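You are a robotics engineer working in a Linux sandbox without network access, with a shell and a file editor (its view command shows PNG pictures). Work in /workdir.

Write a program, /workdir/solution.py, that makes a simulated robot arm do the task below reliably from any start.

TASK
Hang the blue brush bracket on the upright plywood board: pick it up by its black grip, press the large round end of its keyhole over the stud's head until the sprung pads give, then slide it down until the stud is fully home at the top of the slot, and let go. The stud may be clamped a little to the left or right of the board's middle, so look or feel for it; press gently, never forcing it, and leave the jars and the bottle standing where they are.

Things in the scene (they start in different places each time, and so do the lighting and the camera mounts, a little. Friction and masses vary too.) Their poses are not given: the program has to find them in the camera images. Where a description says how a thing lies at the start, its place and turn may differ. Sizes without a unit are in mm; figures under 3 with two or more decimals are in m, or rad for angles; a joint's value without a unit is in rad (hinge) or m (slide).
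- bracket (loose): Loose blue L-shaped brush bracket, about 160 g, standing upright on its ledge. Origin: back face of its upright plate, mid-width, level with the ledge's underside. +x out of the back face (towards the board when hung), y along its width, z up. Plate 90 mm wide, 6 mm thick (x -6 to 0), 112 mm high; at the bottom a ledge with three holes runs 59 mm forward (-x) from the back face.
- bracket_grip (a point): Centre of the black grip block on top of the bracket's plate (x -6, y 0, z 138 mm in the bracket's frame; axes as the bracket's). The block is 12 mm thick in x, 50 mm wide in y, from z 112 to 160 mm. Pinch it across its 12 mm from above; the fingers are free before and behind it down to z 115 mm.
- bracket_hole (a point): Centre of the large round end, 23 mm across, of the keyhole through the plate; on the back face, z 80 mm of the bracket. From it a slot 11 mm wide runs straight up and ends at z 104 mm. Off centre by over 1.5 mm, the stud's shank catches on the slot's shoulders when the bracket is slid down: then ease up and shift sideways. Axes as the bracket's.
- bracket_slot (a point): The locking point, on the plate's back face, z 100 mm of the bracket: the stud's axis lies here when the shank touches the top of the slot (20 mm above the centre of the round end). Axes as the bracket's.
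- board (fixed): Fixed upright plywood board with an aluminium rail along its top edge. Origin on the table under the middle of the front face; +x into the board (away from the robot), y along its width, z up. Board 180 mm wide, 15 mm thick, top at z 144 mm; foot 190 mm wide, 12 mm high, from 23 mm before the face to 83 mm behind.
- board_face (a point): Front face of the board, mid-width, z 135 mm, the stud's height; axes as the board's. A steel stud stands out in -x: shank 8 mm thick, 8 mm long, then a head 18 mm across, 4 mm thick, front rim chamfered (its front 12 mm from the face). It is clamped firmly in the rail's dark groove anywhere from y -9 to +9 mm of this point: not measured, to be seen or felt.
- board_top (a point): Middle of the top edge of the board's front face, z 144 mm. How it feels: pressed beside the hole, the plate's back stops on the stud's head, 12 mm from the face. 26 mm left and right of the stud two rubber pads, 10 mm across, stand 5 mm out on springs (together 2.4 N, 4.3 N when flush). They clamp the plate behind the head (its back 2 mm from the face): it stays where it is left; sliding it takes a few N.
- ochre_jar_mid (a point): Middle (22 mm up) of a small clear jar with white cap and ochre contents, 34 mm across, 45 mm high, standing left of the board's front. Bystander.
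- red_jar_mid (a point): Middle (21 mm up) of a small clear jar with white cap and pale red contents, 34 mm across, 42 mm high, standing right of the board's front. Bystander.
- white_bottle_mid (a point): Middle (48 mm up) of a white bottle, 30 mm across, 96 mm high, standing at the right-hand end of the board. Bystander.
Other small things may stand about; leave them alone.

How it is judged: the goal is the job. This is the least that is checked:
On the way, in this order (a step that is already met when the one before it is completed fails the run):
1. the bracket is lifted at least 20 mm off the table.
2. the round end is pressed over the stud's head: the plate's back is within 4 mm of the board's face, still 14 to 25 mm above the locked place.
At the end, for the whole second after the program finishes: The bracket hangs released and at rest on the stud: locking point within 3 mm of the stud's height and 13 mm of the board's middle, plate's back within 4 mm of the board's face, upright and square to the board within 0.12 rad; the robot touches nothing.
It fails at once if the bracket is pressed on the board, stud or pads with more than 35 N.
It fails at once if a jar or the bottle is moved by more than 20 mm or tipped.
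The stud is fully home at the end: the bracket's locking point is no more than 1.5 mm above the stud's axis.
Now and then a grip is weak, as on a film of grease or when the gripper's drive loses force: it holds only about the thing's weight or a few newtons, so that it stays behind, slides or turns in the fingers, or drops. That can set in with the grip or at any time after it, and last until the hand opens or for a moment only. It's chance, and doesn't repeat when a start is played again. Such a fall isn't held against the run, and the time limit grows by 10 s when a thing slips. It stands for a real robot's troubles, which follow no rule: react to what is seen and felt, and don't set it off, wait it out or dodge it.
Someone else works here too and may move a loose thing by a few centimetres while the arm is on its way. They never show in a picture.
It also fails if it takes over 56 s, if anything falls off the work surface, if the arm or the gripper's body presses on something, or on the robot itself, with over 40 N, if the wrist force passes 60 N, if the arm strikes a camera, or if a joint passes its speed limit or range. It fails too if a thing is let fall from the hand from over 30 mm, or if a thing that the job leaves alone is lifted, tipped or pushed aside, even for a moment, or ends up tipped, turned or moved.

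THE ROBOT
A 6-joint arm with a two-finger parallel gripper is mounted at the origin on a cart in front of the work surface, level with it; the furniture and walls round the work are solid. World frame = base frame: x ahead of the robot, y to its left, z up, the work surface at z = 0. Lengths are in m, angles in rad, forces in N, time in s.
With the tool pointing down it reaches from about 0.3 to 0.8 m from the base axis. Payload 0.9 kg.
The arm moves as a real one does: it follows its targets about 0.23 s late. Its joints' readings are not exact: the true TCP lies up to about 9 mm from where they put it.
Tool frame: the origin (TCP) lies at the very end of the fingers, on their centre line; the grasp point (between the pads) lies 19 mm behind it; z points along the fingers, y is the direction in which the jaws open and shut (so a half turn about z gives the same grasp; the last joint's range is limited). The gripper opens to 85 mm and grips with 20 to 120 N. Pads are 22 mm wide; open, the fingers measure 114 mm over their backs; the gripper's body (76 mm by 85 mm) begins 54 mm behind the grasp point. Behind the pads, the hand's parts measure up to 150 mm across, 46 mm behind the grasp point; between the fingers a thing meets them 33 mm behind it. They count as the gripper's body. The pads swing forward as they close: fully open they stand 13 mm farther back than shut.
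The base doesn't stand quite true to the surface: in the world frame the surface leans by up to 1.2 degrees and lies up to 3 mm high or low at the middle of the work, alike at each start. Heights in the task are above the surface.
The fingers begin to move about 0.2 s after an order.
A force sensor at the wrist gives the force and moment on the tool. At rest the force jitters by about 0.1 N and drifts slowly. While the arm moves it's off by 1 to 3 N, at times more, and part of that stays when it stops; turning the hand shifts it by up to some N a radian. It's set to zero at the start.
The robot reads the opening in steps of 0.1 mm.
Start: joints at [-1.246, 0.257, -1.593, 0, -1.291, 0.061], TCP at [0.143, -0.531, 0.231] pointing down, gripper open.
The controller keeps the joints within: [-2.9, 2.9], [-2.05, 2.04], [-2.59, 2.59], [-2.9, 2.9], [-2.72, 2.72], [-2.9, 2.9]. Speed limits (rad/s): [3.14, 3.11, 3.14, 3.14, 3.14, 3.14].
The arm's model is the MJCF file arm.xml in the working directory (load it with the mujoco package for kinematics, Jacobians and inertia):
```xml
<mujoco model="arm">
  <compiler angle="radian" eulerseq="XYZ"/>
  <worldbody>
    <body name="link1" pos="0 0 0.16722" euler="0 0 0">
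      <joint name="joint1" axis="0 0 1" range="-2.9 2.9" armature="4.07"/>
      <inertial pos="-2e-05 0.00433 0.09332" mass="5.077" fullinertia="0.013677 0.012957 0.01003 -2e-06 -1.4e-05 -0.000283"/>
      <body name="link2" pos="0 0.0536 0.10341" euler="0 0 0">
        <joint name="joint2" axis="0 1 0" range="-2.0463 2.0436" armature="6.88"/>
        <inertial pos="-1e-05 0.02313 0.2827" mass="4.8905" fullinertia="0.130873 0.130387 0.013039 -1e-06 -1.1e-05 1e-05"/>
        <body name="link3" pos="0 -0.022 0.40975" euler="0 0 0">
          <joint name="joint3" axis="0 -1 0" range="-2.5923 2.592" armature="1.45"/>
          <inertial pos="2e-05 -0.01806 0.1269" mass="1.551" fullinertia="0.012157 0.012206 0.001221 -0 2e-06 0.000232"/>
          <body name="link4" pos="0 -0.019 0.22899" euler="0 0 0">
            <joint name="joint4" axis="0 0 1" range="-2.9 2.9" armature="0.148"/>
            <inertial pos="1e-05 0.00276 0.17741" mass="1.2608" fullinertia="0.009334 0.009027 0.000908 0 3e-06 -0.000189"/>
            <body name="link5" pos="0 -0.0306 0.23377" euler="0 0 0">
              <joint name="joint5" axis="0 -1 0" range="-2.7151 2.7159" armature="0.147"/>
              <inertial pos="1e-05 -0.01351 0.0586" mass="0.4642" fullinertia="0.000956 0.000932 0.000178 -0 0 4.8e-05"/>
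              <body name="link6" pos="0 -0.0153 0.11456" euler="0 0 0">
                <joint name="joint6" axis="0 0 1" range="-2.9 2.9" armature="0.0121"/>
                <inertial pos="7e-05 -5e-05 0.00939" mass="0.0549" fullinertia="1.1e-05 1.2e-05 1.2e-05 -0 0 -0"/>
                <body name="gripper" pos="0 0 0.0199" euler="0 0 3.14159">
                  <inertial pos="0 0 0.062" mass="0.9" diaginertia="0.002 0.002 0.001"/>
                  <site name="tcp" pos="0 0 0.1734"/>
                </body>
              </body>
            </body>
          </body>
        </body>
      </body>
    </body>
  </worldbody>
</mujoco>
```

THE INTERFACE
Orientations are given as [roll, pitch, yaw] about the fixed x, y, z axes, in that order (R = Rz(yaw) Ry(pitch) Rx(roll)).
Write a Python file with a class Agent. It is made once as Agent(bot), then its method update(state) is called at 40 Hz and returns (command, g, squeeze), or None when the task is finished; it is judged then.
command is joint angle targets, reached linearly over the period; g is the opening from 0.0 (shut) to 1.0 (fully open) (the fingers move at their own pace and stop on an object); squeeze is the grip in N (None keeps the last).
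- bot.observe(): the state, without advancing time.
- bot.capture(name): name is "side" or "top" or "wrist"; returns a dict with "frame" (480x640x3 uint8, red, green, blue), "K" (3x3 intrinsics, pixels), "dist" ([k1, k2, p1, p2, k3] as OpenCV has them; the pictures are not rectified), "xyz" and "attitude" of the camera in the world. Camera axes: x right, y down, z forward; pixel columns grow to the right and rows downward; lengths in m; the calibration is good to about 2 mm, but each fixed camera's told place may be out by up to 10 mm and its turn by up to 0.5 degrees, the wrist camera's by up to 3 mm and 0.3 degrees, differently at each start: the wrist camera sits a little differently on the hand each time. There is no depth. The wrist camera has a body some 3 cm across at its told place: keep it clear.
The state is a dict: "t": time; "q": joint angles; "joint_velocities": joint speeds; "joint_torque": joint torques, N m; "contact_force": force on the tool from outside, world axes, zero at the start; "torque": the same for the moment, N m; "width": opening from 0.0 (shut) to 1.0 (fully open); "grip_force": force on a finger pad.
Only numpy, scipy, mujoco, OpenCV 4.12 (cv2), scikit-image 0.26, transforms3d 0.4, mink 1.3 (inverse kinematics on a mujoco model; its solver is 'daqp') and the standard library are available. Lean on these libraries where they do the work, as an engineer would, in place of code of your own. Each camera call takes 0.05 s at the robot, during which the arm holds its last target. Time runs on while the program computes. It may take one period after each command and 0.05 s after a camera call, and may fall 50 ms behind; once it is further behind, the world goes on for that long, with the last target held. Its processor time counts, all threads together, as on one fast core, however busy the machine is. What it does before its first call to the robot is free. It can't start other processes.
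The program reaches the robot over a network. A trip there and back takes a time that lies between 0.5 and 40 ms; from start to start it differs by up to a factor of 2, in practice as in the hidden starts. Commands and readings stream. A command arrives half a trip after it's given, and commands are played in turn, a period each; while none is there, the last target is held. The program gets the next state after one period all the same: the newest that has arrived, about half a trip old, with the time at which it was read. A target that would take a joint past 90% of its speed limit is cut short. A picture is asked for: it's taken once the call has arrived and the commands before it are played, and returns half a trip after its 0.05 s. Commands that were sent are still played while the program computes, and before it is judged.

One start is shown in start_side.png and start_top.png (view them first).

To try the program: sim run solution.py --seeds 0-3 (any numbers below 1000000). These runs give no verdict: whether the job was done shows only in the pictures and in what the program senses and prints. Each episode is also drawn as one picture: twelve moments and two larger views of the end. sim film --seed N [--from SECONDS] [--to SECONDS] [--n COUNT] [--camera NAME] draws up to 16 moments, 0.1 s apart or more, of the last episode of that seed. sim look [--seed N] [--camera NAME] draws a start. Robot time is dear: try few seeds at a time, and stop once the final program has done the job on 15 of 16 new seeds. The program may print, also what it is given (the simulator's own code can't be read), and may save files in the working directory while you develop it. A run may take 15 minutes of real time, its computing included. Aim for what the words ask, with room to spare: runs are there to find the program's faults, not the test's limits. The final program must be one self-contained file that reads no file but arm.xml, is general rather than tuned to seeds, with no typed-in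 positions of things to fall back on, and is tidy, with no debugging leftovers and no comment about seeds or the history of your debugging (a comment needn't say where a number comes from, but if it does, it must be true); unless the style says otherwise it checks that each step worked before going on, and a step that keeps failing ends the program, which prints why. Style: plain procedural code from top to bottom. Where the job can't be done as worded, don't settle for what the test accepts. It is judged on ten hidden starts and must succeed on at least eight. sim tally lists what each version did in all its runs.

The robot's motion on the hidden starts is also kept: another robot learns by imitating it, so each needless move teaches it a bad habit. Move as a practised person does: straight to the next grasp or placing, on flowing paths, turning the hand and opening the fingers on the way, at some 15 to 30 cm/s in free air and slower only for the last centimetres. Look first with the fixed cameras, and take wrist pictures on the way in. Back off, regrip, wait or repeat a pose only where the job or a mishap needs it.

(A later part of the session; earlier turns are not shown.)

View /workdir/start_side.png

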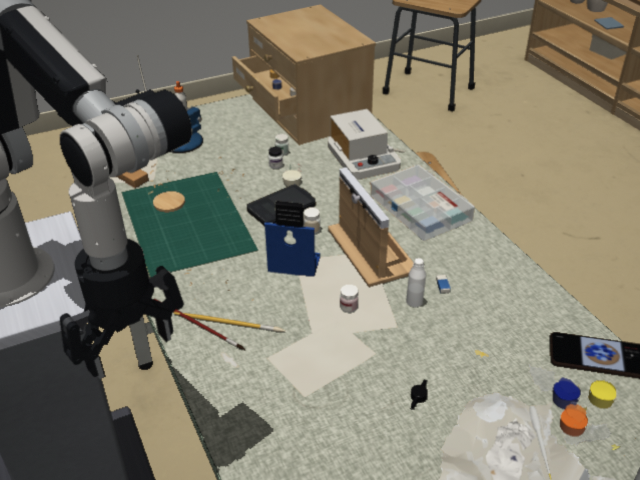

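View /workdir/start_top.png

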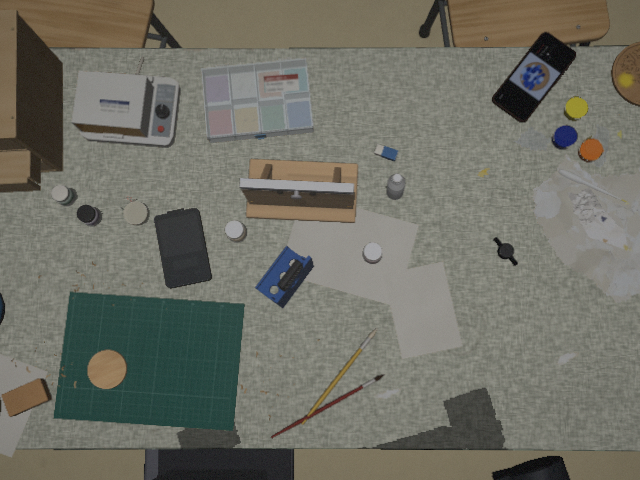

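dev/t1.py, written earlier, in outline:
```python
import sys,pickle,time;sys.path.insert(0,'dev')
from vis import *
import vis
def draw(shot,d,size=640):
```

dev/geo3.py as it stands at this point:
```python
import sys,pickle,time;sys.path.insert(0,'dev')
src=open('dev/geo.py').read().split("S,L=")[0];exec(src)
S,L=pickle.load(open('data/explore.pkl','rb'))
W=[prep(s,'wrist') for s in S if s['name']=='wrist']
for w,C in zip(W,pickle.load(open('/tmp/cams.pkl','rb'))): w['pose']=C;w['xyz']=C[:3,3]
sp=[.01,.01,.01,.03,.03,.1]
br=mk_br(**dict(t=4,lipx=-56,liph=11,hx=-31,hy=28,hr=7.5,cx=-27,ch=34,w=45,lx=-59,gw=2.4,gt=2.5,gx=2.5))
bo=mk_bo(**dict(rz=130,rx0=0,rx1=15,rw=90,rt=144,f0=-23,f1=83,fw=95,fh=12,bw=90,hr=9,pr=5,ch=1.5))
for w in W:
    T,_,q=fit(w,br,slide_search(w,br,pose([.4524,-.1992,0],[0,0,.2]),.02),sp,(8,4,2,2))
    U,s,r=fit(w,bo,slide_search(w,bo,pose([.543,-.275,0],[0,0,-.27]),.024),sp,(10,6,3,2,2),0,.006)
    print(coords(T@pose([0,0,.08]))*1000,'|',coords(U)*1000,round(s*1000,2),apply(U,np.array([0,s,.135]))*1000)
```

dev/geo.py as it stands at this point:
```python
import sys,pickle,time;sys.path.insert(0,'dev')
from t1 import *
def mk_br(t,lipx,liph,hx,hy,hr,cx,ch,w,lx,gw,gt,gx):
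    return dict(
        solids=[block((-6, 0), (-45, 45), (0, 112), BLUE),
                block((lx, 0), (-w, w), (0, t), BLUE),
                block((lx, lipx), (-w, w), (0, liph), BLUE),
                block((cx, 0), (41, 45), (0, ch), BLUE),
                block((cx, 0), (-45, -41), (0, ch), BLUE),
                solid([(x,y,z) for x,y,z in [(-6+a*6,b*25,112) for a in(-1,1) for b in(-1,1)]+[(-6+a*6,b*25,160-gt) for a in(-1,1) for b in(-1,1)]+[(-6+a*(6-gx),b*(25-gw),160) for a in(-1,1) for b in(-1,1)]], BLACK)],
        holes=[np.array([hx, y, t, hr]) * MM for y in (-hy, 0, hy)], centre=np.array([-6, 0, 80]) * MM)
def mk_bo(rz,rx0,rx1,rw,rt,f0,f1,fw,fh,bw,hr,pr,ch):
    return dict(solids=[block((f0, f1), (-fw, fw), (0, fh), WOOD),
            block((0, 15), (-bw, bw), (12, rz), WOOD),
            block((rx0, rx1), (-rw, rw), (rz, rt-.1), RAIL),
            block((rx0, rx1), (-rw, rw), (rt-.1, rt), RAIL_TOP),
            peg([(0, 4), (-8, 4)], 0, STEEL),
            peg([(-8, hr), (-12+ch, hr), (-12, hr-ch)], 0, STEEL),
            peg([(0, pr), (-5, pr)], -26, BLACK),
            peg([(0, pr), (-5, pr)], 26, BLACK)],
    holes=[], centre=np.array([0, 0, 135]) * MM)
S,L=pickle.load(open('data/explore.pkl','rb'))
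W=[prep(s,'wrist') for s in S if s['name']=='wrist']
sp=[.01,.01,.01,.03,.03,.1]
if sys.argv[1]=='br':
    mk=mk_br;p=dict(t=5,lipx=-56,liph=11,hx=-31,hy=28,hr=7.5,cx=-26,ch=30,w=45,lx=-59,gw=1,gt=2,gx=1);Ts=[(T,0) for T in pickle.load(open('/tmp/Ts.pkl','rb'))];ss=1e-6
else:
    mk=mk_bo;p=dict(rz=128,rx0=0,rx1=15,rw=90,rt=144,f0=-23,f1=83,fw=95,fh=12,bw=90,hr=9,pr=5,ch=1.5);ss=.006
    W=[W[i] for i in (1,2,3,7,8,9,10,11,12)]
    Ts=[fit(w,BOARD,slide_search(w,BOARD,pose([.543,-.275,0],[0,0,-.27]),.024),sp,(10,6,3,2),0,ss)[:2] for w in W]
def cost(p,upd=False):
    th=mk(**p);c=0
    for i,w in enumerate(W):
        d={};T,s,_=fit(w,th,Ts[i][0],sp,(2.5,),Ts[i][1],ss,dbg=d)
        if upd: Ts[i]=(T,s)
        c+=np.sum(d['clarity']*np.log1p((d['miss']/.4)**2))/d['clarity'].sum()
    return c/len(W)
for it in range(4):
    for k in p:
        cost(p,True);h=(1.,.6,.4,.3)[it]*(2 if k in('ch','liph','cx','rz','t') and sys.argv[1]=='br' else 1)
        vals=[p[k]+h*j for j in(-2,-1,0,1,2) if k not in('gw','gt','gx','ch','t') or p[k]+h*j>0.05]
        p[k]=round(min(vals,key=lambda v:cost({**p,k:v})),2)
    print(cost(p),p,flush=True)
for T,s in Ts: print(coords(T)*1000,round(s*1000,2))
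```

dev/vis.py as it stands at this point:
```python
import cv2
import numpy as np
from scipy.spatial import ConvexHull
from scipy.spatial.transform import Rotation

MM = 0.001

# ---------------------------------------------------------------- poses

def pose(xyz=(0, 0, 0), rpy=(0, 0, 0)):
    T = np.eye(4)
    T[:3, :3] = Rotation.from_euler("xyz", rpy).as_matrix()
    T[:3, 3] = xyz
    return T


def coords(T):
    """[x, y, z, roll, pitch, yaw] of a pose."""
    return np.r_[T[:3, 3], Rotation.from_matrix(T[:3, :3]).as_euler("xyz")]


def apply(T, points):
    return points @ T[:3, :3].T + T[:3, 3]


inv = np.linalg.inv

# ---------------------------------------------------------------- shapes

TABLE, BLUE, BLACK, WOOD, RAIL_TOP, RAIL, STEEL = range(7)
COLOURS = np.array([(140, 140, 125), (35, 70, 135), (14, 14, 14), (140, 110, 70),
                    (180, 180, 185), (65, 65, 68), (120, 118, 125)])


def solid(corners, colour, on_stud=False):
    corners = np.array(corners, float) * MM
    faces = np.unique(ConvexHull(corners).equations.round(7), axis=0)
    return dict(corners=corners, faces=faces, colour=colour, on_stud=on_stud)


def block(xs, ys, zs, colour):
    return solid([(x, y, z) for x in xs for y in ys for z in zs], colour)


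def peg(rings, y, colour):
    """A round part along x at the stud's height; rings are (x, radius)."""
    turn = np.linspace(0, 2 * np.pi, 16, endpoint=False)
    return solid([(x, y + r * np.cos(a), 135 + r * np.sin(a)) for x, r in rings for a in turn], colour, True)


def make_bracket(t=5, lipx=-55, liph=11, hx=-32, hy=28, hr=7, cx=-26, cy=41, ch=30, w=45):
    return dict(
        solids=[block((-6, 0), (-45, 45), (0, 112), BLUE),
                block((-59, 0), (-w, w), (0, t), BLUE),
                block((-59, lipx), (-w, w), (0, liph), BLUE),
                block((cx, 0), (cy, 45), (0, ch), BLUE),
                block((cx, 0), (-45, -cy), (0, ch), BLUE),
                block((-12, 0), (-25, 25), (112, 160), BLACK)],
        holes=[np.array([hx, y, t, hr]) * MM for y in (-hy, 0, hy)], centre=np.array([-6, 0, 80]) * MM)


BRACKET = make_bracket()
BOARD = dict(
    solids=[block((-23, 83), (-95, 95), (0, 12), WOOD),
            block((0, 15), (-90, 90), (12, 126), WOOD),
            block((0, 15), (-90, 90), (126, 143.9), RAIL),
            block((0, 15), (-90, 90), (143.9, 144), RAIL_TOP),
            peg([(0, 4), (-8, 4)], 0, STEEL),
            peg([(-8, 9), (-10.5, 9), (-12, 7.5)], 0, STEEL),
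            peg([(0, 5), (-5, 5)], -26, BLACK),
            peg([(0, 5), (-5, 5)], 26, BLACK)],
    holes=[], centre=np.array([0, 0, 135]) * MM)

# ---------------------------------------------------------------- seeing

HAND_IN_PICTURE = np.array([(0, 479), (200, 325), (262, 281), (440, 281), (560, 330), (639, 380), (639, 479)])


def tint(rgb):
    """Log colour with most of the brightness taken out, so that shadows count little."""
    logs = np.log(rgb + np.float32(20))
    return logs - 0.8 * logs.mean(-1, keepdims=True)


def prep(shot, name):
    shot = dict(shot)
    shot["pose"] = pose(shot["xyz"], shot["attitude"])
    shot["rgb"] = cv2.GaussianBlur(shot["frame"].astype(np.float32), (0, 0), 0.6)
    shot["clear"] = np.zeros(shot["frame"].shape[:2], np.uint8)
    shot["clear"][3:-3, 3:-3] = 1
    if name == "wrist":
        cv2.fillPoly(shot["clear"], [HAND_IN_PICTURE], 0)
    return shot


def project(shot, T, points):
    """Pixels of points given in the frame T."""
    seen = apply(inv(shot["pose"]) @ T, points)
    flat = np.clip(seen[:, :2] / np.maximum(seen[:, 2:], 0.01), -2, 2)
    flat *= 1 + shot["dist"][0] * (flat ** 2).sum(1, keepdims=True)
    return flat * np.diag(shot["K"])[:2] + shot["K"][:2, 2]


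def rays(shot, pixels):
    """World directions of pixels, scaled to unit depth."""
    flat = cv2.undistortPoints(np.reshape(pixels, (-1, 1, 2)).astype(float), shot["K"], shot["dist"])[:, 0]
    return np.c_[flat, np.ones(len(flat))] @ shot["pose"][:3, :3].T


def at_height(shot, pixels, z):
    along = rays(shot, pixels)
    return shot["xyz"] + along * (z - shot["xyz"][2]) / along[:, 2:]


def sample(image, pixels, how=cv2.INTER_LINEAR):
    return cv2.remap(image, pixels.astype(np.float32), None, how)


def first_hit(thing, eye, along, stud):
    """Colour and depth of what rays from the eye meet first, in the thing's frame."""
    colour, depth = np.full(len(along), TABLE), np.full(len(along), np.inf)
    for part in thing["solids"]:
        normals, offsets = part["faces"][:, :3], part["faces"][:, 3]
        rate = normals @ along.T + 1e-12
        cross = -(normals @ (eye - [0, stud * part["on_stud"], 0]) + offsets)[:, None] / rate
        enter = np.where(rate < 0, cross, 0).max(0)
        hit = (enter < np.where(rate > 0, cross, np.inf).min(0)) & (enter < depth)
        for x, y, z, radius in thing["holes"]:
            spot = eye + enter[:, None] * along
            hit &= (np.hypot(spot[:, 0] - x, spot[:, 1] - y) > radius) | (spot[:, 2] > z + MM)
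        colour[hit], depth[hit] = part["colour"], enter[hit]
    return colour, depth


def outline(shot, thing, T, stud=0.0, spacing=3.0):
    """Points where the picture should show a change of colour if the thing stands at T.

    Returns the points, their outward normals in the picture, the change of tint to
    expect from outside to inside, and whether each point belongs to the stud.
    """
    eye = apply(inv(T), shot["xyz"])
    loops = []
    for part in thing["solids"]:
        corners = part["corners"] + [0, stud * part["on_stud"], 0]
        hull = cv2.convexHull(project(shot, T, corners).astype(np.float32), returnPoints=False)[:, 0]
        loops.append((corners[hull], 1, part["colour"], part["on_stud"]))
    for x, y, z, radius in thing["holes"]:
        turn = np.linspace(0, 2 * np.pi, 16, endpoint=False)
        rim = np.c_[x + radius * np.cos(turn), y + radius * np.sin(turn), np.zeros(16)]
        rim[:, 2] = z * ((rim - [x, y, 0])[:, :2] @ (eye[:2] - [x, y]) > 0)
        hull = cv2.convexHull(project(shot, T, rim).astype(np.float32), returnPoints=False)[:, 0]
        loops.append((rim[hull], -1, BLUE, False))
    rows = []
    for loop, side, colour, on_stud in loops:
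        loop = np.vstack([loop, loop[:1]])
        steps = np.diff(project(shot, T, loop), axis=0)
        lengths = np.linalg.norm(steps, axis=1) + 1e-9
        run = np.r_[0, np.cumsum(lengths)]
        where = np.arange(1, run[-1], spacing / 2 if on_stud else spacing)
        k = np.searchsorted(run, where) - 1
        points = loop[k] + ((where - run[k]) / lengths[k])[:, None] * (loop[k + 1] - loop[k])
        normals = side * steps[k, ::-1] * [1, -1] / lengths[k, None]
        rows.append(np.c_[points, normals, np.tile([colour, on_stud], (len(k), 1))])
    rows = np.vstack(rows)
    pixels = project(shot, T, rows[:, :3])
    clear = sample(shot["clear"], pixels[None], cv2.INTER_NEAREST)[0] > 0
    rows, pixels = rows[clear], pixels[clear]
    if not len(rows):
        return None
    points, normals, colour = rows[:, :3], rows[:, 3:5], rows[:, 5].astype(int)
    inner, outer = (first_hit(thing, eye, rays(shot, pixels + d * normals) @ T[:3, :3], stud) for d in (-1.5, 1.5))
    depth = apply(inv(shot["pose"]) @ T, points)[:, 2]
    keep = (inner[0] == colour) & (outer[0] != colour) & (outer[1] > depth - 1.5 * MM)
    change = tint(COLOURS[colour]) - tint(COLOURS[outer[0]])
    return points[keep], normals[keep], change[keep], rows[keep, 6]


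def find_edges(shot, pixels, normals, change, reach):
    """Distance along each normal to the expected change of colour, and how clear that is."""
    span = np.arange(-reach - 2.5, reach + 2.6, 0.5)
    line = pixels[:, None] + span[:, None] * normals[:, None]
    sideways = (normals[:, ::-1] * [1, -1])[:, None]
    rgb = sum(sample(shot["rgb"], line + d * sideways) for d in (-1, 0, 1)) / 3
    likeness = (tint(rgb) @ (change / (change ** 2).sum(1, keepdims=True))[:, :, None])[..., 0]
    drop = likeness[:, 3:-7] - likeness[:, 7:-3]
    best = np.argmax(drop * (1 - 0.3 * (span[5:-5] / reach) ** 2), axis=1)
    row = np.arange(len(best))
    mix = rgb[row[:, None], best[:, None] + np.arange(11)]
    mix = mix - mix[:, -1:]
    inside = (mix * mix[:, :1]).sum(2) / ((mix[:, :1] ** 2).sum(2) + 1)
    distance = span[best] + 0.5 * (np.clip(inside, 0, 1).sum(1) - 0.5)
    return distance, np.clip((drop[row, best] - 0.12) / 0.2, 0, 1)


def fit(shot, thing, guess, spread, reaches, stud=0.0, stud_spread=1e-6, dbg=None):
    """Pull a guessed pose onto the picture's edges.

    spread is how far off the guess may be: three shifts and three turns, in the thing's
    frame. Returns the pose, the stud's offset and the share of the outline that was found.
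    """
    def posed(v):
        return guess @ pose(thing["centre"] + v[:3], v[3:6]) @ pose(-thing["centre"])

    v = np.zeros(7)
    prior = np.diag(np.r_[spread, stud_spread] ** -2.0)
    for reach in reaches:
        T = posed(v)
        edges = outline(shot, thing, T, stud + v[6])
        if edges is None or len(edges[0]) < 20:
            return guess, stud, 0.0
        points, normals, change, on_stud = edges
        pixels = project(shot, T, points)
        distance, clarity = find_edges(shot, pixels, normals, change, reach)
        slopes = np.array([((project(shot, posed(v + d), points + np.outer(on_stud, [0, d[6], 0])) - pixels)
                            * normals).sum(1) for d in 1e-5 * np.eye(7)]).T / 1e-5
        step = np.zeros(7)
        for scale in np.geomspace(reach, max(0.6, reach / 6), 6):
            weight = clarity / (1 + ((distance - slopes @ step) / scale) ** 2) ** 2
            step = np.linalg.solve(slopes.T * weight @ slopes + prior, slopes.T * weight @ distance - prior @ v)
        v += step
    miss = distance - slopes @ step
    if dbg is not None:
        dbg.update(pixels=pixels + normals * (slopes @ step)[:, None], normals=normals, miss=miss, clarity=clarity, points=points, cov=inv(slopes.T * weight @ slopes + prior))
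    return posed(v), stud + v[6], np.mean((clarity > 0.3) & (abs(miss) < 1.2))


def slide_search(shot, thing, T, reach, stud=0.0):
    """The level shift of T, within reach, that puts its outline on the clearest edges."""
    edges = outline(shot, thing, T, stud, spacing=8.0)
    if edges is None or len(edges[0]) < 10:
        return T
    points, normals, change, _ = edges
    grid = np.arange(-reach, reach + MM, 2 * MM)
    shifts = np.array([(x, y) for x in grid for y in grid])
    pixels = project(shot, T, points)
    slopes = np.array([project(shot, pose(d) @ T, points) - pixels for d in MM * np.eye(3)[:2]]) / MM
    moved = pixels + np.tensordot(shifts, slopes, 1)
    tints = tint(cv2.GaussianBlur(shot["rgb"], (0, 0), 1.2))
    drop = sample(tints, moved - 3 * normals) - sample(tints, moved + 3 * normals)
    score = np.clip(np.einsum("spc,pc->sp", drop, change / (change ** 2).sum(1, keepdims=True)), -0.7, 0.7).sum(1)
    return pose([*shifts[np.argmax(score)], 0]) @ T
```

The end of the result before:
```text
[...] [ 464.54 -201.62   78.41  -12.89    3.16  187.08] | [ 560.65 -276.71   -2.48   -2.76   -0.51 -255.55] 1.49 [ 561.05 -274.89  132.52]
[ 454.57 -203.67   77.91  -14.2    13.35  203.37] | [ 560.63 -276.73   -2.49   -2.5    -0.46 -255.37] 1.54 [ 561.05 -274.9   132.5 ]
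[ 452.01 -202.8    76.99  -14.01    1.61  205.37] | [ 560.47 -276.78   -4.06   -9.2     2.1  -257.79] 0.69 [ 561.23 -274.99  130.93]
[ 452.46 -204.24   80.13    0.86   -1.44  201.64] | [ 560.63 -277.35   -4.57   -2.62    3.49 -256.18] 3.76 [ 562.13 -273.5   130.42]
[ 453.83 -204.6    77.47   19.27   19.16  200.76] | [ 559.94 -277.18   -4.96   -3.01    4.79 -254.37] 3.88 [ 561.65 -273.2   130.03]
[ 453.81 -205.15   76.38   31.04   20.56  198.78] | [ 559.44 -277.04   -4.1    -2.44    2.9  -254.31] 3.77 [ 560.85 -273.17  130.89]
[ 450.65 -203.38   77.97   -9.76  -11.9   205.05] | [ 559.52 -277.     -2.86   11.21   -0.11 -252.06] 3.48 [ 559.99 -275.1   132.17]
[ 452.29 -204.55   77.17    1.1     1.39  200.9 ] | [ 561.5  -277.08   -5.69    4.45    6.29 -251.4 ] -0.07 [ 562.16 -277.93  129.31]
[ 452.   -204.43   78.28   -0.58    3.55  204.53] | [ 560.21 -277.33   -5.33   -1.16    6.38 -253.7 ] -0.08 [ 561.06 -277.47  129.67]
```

```bash
cd /workdir; cat > dev/geo4.py <<'E'
import sys,pickle,time;sys.path.insert(0,'dev')
src=open('dev/geo.py').read().split("S,L=")[0];exec(src)
from scipy.optimize import least_squares
S,L=pickle.load(open('data/explore.pkl','rb'))
W=[prep(s,'wrist') for s in S if s['name']=='wrist']
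CC=pickle.load(open('/tmp/cams.pkl','rb'))
def setc(i,k):
    w=W[i];C=CC[i].copy();c0=np.array([.56,-.275,0]);C[:3,3]=c0+k*(C[:3,3]-c0);w['pose']=C;w['xyz']=C[:3,3];return w
bo=mk_bo(**dict(rz=130,rx0=0,rx1=15,rw=90,rt=144,f0=-23,f1=83,fw=95,fh=12,bw=90,hr=9,pr=5,ch=1.5))
br=mk_br(**dict(t=4,lipx=-56,liph=11,hx=-31,hy=28,hr=7.5,cx=-27,ch=34,w=45,lx=-59,gw=2.4,gt=2.5,gx=2.5))
for th,v,idx,fn in((bo,np.array([.5607,-.277,-.255,.002,1.]),(2,3,7,9,10,12),'a'),(br,np.array([.453,-.204,.202,0,1.]),(6,7,9,10,11,12),'b')):
  for it in range(4):
    E=[]
    for i in idx:
        w=setc(i,v[4]);T=pose([v[0],v[1],0],[0,0,v[2]]);p,n,c,st=outline(w,th,T,v[3]);px=project(w,T,p);d,cl=find_edges(w,px,n,c,4);E.append((i,p,n,st,px+n*d[:,None],cl,v[3]))
    def r(v,dbg=False):
        o=[];ims=[]
        for i,p,n,st,t,cl,s0 in E:
            w=setc(i,v[4]);px=project(w,pose([v[0],v[1],0],[0,0,v[2]]),p+np.outer(st,[0,v[3]-s0,0]));m=((t-px)*n).sum(1);o.append(m*cl)
            if dbg: ims.append(draw(w,dict(pixels=px,normals=n,miss=m*8,clarity=cl)))
        return ims if dbg else np.concatenate(o)
    o=least_squares(r,v,loss='cauchy',f_scale=.7,x_scale=.001);v=o.x;print(v*1000,np.median(abs(o.fun)))
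  sheet(r(v,True),f'/tmp/{fn}.png')
E
python dev/geo4.py
```

View /tmp/a.png

View /tmp/b.png

```text
[ 559.37 -277.01 -254.33    2.18 1008.25] 0.3073742309822543
[ 559.31 -277.   -254.31    2.18 1007.99] 0.30711289642926176
[ 559.3  -277.   -254.31    2.19 1007.9 ] 0.31269854554723375
[ 559.3  -277.   -254.29    2.18 1007.87] 0.3116535822587224
[ 451.39 -203.73  204.47   -2.19 1008.5 ] 0.18826334066726075
[ 451.38 -203.74  204.51   -2.19 1008.59] 0.20442932998835492
[ 451.39 -203.74  204.44   -2.19 1008.56] 0.2025314644115108
[  451.39  -203.74   204.44 -3428.31  1008.55] 0.20291651712524583
```

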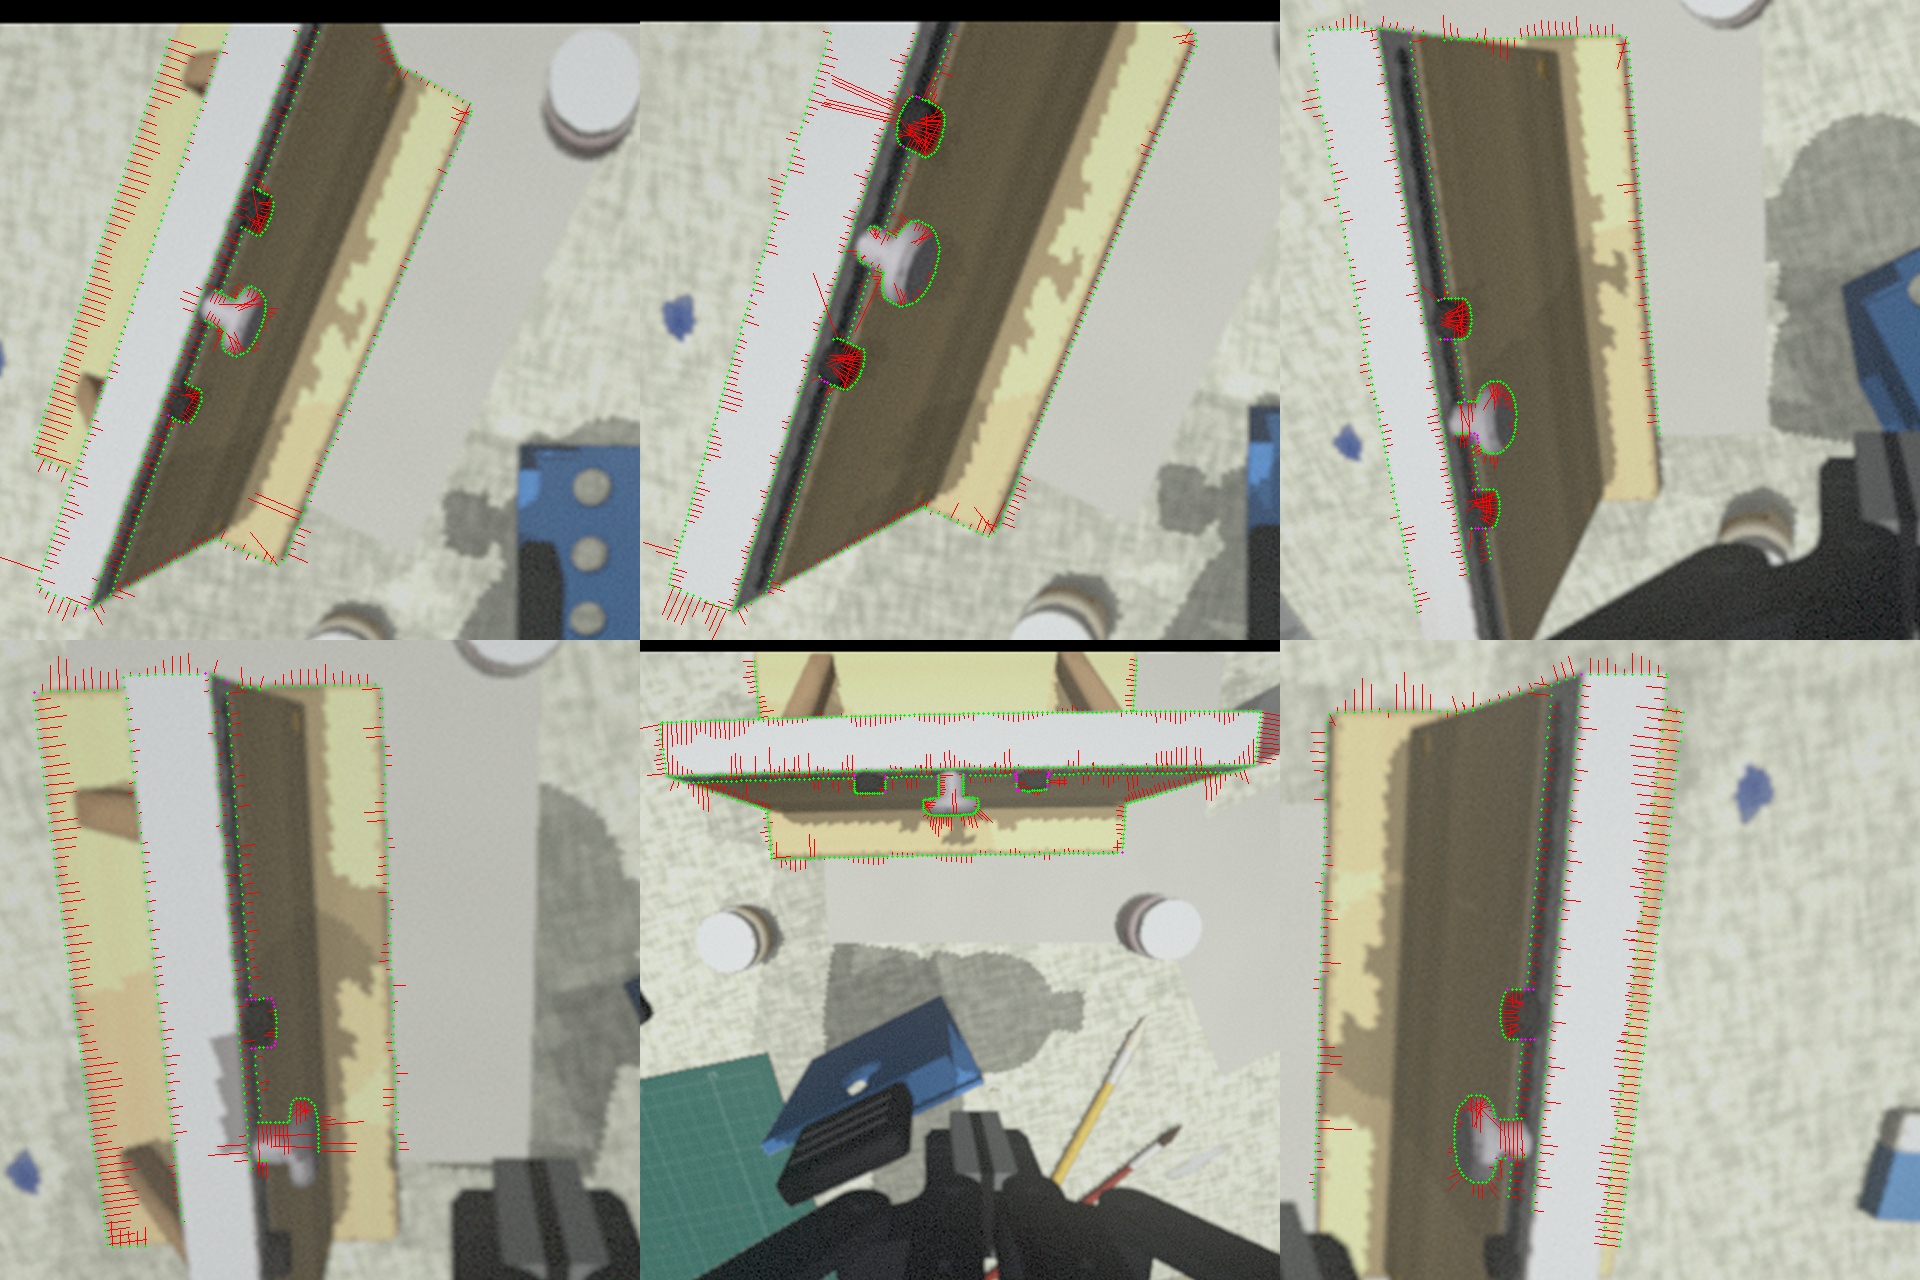

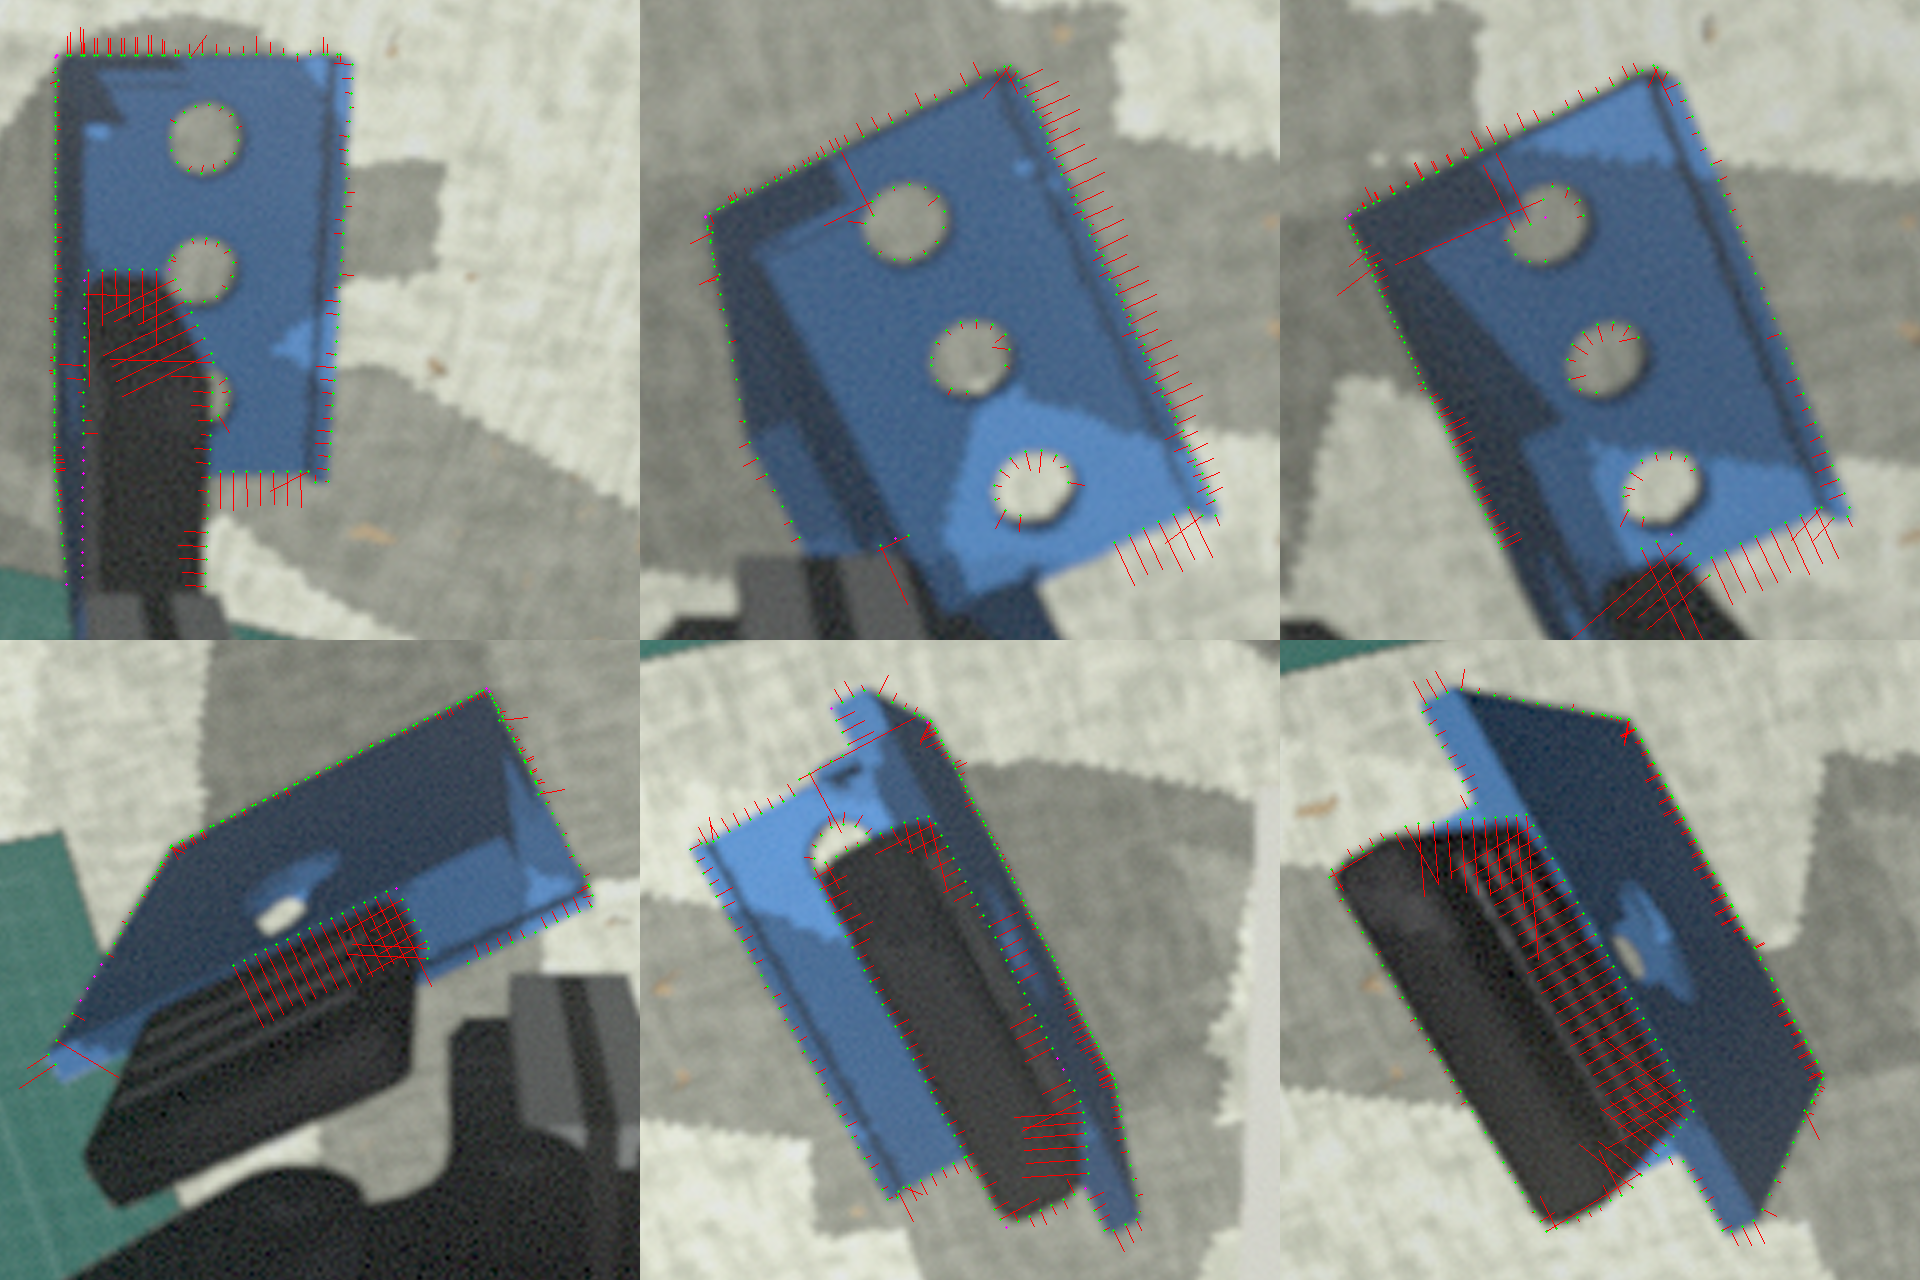

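```bash
cd /workdir; python - <<'E'
s=open('dev/vis.py').read()
s=s.replace("    mix = mix - mix[:, -1:]\n","    mix = mix - mix[:, -1:]\n    mix -= GREY[0] * mix.mean(2, keepdims=True)\n").replace("HAND_IN_PICTURE =","GREY=[0.9]\nHAND_IN_PICTURE =")
s=s.replace("((mix[:, :1] ** 2).sum(2) + 1)","((mix[:, :1] ** 2).sum(2) + 0.01)")
open('dev/vis.py','w').write(s)
E
cat > dev/geo5.py <<'E'
import sys,pickle,time;sys.path.insert(0,'dev')
from t1 import *
import vis
from scipy.optimize import least_squares
def rounded(xs,ys,zs,r,colour):
    d=[np.array(v)/np.linalg.norm(v) for v in np.ndindex(2,2,2) if any(v)]
    return solid([np.array([x,y,z])-r*np.array([a,b,c])*(1-u) for a,x in zip((-1,1),xs) for b,y in zip((-1,1),ys) for c,z in zip((-1,1),zs) for u in np.eye(3)],colour)
def mk_br(t,lipx,liph,hx,hy,hr,cx,ch,w,lx,gr,gb):
    return dict(
        solids=[block((-6, 0), (-45, 45), (0, 112), BLUE),
                block((lx, 0), (-w, w), (0, t), BLUE),
                block((lx, lipx), (-w, w), (0, liph), BLUE),
                block((cx, 0), (41, 45), (0, ch), BLUE),
                block((cx, 0), (-45, -41), (0, ch), BLUE),
                rounded((-12,0),(-25,25),(gb,160),gr, BLACK)],
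        holes=[np.array([hx, y, t, hr]) * MM for y in (-hy, 0, hy)], centre=np.array([-6, 0, 80]) * MM)
def mk_bo(rz,rx0,rx1,rw,rt,f0,f1,fw,fh,bw,hr,pr,ch,pl,sr):
    return dict(solids=[block((f0, f1), (-fw, fw), (0, fh), WOOD),
            block((0, 15), (-bw, bw), (12, rz), WOOD),
            block((rx0, rx1), (-rw, rw), (rz, rt-.1), RAIL),
            block((rx0, rx1), (-rw, rw), (rt-.1, rt), RAIL_TOP),
            peg([(0, sr), (-8, sr)], 0, STEEL),
            peg([(-8, hr), (-12+ch, hr), (-12, hr-ch)], 0, STEEL),
            peg([(0, pr), (-pl, pr)], -26, BLACK),
            peg([(0, pr), (-pl, pr)], 26, BLACK)],
    holes=[], centre=np.array([0, 0, 135]) * MM)
S,L=pickle.load(open('data/explore.pkl','rb'))
W=[prep(s,'wrist') for s in S if s['name']=='wrist']
for w,C in zip(W,pickle.load(open('/tmp/cams.pkl','rb'))):
    c0=np.array([.56,-.275,0]);C[:3,3]=c0+1.0083*(C[:3,3]-c0);w['pose']=C;w['xyz']=C[:3,3]
vis.GREY[0]=float(sys.argv[2]);sp=[.01,.01,.01,.03,.03,.1]
if sys.argv[1]=='br':
    mk=mk_br;p=dict(t=5,lipx=-56,liph=11,hx=-31,hy=28,hr=7.5,cx=-27,ch=34,w=45,lx=-59,gr=2,gb=112,X=451.39,Y=-203.74,A=204.4,X2=463.6,Y2=-201.7,A2=185,S=0);idx=(2,3,4,6,7,8,9,10,11,12);ctr=.08;ss=1e-6
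else:
    mk=mk_bo;p=dict(rz=130,rx0=0,rx1=15,rw=90,rt=144,f0=-23,f1=82,fw=95,fh=12,bw=90,hr=9,pr=4.5,ch=1.5,pl=5,sr=4,X=559.3,Y=-277,A=-254.3,S=2.18);idx=(2,3,7,8,9,10,11,12);ctr=.135;ss=.006
def TT(p,i):
    k='2' if 'X2' in p and i<5 else ''
    return pose([p['X'+k]*MM,p['Y'+k]*MM,0],[0,0,p['A'+k]*MM])
G=lambda p:mk(**{k:v for k,v in p.items() if k[0].islower()})
def cost(p):
    th=G(p);c=0
    for i in idx:
        T=TT(p,i);pt,n,ch,st=outline(W[i],th,T,p['S']*MM,2.);d,cl=find_edges(W[i],project(W[i],T,pt),n,ch,2.5)
        c+=np.sum(cl*np.log1p((d/.6)**2))/cl.sum()
    return c/len(idx)
for it in range(3):
    for k in p:
        h=(.6,.3,.2)[it]*(3 if k in('liph','cx','rz','t','gb','A','A2') or (k=='ch' and ctr<.1) else .5 if k[0].isupper() else 1)
        vals=[p[k]+h*j for j in(-2,-1,0,1,2) if k not in('gr','ch','t') or p[k]+h*j>0.05]
        p[k]=round(min(vals,key=lambda v:cost({**p,k:v})),2)
print(sys.argv,cost(p),p)
for i in idx:
    T=TT(p,i);U,s,q=fit(W[i],G(p),T,sp,(4,2.5,2.5),p['S']*MM,ss)
    print(i,coords(inv(T@pose([0,p['S']*MM,ctr]))@U@pose([0,s,ctr]))*1000,round(q,2))
E
export OMP_NUM_THREADS=1 OPENBLAS_NUM_THREADS=1; for k in br bo; do for g in 0 0.8 0.9 0.95; do python dev/geo5.py $k $g > /tmp/g_$k$g.txt & done; wait; done; cat /tmp/g_*
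```

```text
['dev/geo5.py', 'bo', '0.8'] 0.3342948369970721 {'rz': 128.8, 'rx0': 0.0, 'rx1': 15.0, 'rw': 90.6, 'rt': 144.0, 'f0': -21.5, 'f1': 81.4, 'fw': 95.0, 'fh': 12.3, 'bw': 90.3, 'hr': 9.0, 'pr': 4.8, 'ch': 1.5, 'pl': 4.4, 'sr': 4.0, 'X': 559.3, 'Y': -277.2, 'A': -254.3, 'S': 2.38}
2 [ 0.14  0.04 -0.4  -4.02 -0.6  -1.  ] 0.99
3 [ 0.07  0.01 -0.08 -6.27 -1.   -2.39] 0.96
7 [ 0.37  0.61 -0.49 -3.02 -1.04 -1.99] 0.94
8 [-0.08  0.27  0.29 -4.77  0.26 -1.57] 0.96
9 [-0.59 -0.45  1.97 -4.49  0.98 -0.56] 0.94
10 [-0.11 -0.15  0.17  1.11  5.48  0.11] 0.92
11 [ 0.76 -0.97 -0.89  2.7  -2.17  1.37] 0.92
12 [ 0.18 -0.71 -0.29  2.07  0.58  1.5 ] 0.97
['dev/geo5.py', 'bo', '0.9'] 0.35285417856521517 {'rz': 128.2, 'rx0': 0.0, 'rx1': 15.0, 'rw': 90.6, 'rt': 144.0, 'f0': -21.3, 'f1': 81.4, 'fw': 95.0, 'fh': 12.3, 'bw': 90.2, 'hr': 9.0, 'pr': 4.8, 'ch': 1.5, 'pl': 4.4, 'sr': 4.0, 'X': 559.3, 'Y': -277.3, 'A': -254.3, 'S': 2.48}
2 [ 0.07 -0.   -0.18 -3.65 -0.07 -1.15] 0.99
3 [ 0.1   0.02 -0.12 -7.79 -0.26 -3.38] 0.97
7 [ 0.45  0.67 -0.63 -2.69 -0.27 -1.47] 0.95
8 [-0.19  0.13  0.59 -3.89  0.67 -1.29] 0.96
9 [-0.65 -0.55  2.18 -4.06  1.47 -0.56] 0.95
10 [-0.12 -0.15  0.16  0.95  6.74  0.05] 0.92
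11 [ 0.54 -0.84 -0.56  1.99 -3.46  1.17] 0.93
12 [ 0.13 -0.6  -0.19  1.48  0.99  1.21] 0.97
['dev/geo5.py', 'bo', '0.95'] 0.3389022298853309 {'rz': 128.2, 'rx0': 0.0, 'rx1': 14.7, 'rw': 90.4, 'rt': 144.6, 'f0': -21.2, 'f1': 81.4, 'fw': 95.0, 'fh': 12.3, 'bw': 90.0, 'hr': 9.0, 'pr': 4.8, 'ch': 1.5, 'pl': 4.4, 'sr': 4.0, 'X': 559.3, 'Y': -277.15, 'A': -253.7, 'S': 2.33}
2 [ 0.02 -0.04  0.16 -2.62  0.26 -1.44] 0.99
3 [-0.01  0.03  0.04 -6.67 -1.03 -3.45] 0.96
7 [ 0.31  0.56 -0.44 -1.74 -1.26 -1.87] 0.95
8 [-0.34 -0.06  1.04 -2.64  0.56 -1.58] 0.97
9 [-0.73 -0.76  2.76 -2.98  1.93 -0.88] 0.94
10 [-0.06 -0.12  0.27  0.45  7.53 -0.49] 0.92
11 [ 0.31 -0.72 -0.34  1.05 -5.16  0.56] 0.92
12 [ 0.01 -0.45  0.12  0.47  0.74  0.56] 0.97
['dev/geo5.py', 'bo', '0'] 0.3793137261894131 {'rz': 130.0, 'rx0': 0.0, 'rx1': 14.8, 'rw': 90.3, 'rt': 144.2, 'f0': -23.0, 'f1': 82.0, 'fw': 95.3, 'fh': 11.7, 'bw': 90.2, 'hr': 8.9, 'pr': 5.0, 'ch': 1.5, 'pl': 4.4, 'sr': 3.7, 'X': 559.3, 'Y': -277.15, 'A': -254.3, 'S': 2.33}
2 [ 0.17 -0.   -0.53 -0.   -1.43  1.36] 0.98
3 [ 0.12  0.06 -0.2  -5.12 -0.83 -1.92] 0.95
7 [ 0.38  0.72 -0.57 -2.46 -0.16 -1.86] 0.93
8 [ 0.05  0.63 -0.1  -5.06 -0.19 -1.16] 0.94
9 [-0.24  0.36  0.46 -4.   -1.27 -0.25] 0.94
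10 [-0.1  -0.1   0.33  5.71 -0.59  1.53] 0.84
11 [ 0.84 -1.1  -1.16  4.39  0.94  3.16] 0.89
12 [ 0.27 -0.76 -0.41  0.54  0.42  0.84] 0.96
['dev/geo5.py', 'br', '0.8'] 0.3162846310979023 {'t': 4.4, 'lipx': -55.8, 'liph': 11.9, 'hx': -31.1, 'hy': 28.3, 'hr': 8.0, 'cx': -23.4, 'ch': 31.9, 'w': 45.3, 'lx': -59.0, 'gr': 2.6, 'gb': 113.8, 'X': 451.24, 'Y': -203.54, 'A': 202.9, 'X2': 463.65, 'Y2': -202.05, 'A2': 186.2, 'S': -1.1}
2 [ 0.1   0.03 -0.4   0.53  4.14  0.68] 0.96
3 [ 0.07 -0.13 -0.46  2.42  2.48 -0.91] 0.94
4 [ 0.24 -0.27 -0.05  1.49  2.73 -3.18] 0.99
6 [ 0.09  0.07 -1.07  3.29  2.81  2.05] 0.92
7 [ 0.32 -0.03  0.52 -0.25  2.54 -2.78] 0.98
8 [ 1.74  0.43 -2.78  9.2  26.83  2.1 ] 0.94
9 [ 0.53  0.36 -2.04  8.02 10.6  -2.91] 0.96
10 [-0.42  0.34 -1.37  1.39 -0.4   1.11] 0.95
11 [ 0.1  -0.32 -0.57 -0.08  2.17 -1.79] 0.99
12 [ 0.   -0.21  0.29  0.36  2.59  2.32] 1.0
['dev/geo5.py', 'br', '0.9'] 0.3502203706414172 {'t': 4.4, 'lipx': -55.8, 'liph': 11.9, 'hx': -31.1, 'hy': 28.3, 'hr': 8.1, 'cx': -23.4, 'ch': 32.8, 'w': 45.1, 'lx': -59.0, 'gr': 2.6, 'gb': 113.8, 'X': 451.24, 'Y': -203.54, 'A': 203.5, 'X2': 463.65, 'Y2': -202.05, 'A2': 186.2, 'S': -1.1}
2 [ 0.16 -0.22  0.45  1.6   4.43  0.28] 0.96
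3 [ 0.11 -0.16 -0.18  2.44  2.95 -0.57] 0.94
4 [ 0.27 -0.38  0.21  1.33  2.86 -4.22] 0.98
6 [ 0.08  0.07 -1.04  3.26  3.16  1.87] 0.91
7 [ 0.31 -0.18  1.03 -0.59  2.36 -4.65] 0.98
8 [ 1.63  0.25 -2.83 12.38 25.84  0.67] 0.95
9 [ 0.71  0.13 -1.99 10.71 13.14 -4.  ] 0.97
10 [-0.37  0.27 -1.14  0.89 -0.01  1.11] 0.96
11 [ 0.07 -0.27 -0.57  0.59  2.59 -2.91] 0.99
12 [-0.05 -0.25  0.21 -0.07  3.11  1.88] 1.0
['dev/geo5.py', 'br', '0.95'] 0.3900929958126939 {'t': 3.8, 'lipx': -55.6, 'liph': 11.6, 'hx': -31.0, 'hy': 28.3, 'hr': 8.1, 'cx': -23.4, 'ch': 32.8, 'w': 45.2, 'lx': -58.8, 'gr': 3.0, 'gb': 112.9, 'X': 451.09, 'Y': -203.44, 'A': 203.5, 'X2': 463.6, 'Y2': -202.0, 'A2': 185.6, 'S': -1.1}
2 [ 0.22 -0.35  1.21  1.32  5.08 -0.12] 0.95
3 [ 0.17 -0.35  0.63  2.74  3.71 -1.26] 0.97
4 [ 0.33 -0.6   1.14  2.58  3.28 -3.98] 0.98
6 [ 0.23 -0.19 -0.15  4.52  3.85  1.85] 0.91
7 [ 0.35 -0.38  1.76 -0.75  2.66 -4.04] 0.97
8 [ 1.12  0.22 -1.73  9.05 17.87 -0.36] 0.98
9 [ 0.75 -0.27 -1.19 12.2  12.66 -4.09] 0.96
10 [-0.17  0.   -0.34  2.08 -0.36  1.09] 0.96
11 [ 0.26 -0.44  0.4  -0.1   3.33 -2.82] 0.98
12 [ 0.02 -0.41  0.36 -0.43  2.76  2.23] 0.98
['dev/geo5.py', 'br', '0'] 0.2393183552705564 {'t': 3.8, 'lipx': -55.0, 'liph': 11.6, 'hx': -31.0, 'hy': 28.1, 'hr': 7.5, 'cx': -23.4, 'ch': 33.7, 'w': 45.3, 'lx': -58.8, 'gr': 2.6, 'gb': 113.8, 'X': 451.39, 'Y': -203.74, 'A': 202.9, 'X2': 463.75, 'Y2': -202.3, 'A2': 186.8, 'S': -1.1}
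2 [ 0.21 -0.41  1.61  1.    1.78 -1.99] 0.96
3 [ 0.1  -0.2   0.66  0.94  1.17 -1.57] 0.98
4 [ 0.21 -0.3   0.87  1.37  2.45 -2.59] 0.98
6 [ 0.15 -0.02 -0.12  0.44  1.88  0.89] 0.92
7 [ 0.04 -0.7   1.88  3.33  0.13 -1.05] 0.98
8 [ 0.38 -1.2  -0.3  17.82  5.52 -2.59] 0.98
9 [ 0.86 -1.07 -0.43 15.69 11.95 -1.01] 0.97
10 [-0.37  0.31 -1.21 -0.74 -0.75  0.77] 0.94
11 [ 0.1  -0.09  0.11 -0.44  1.39 -1.56] 0.98
12 [ 0.02 -0.04  0.55 -0.7   2.44  1.65] 1.0
```

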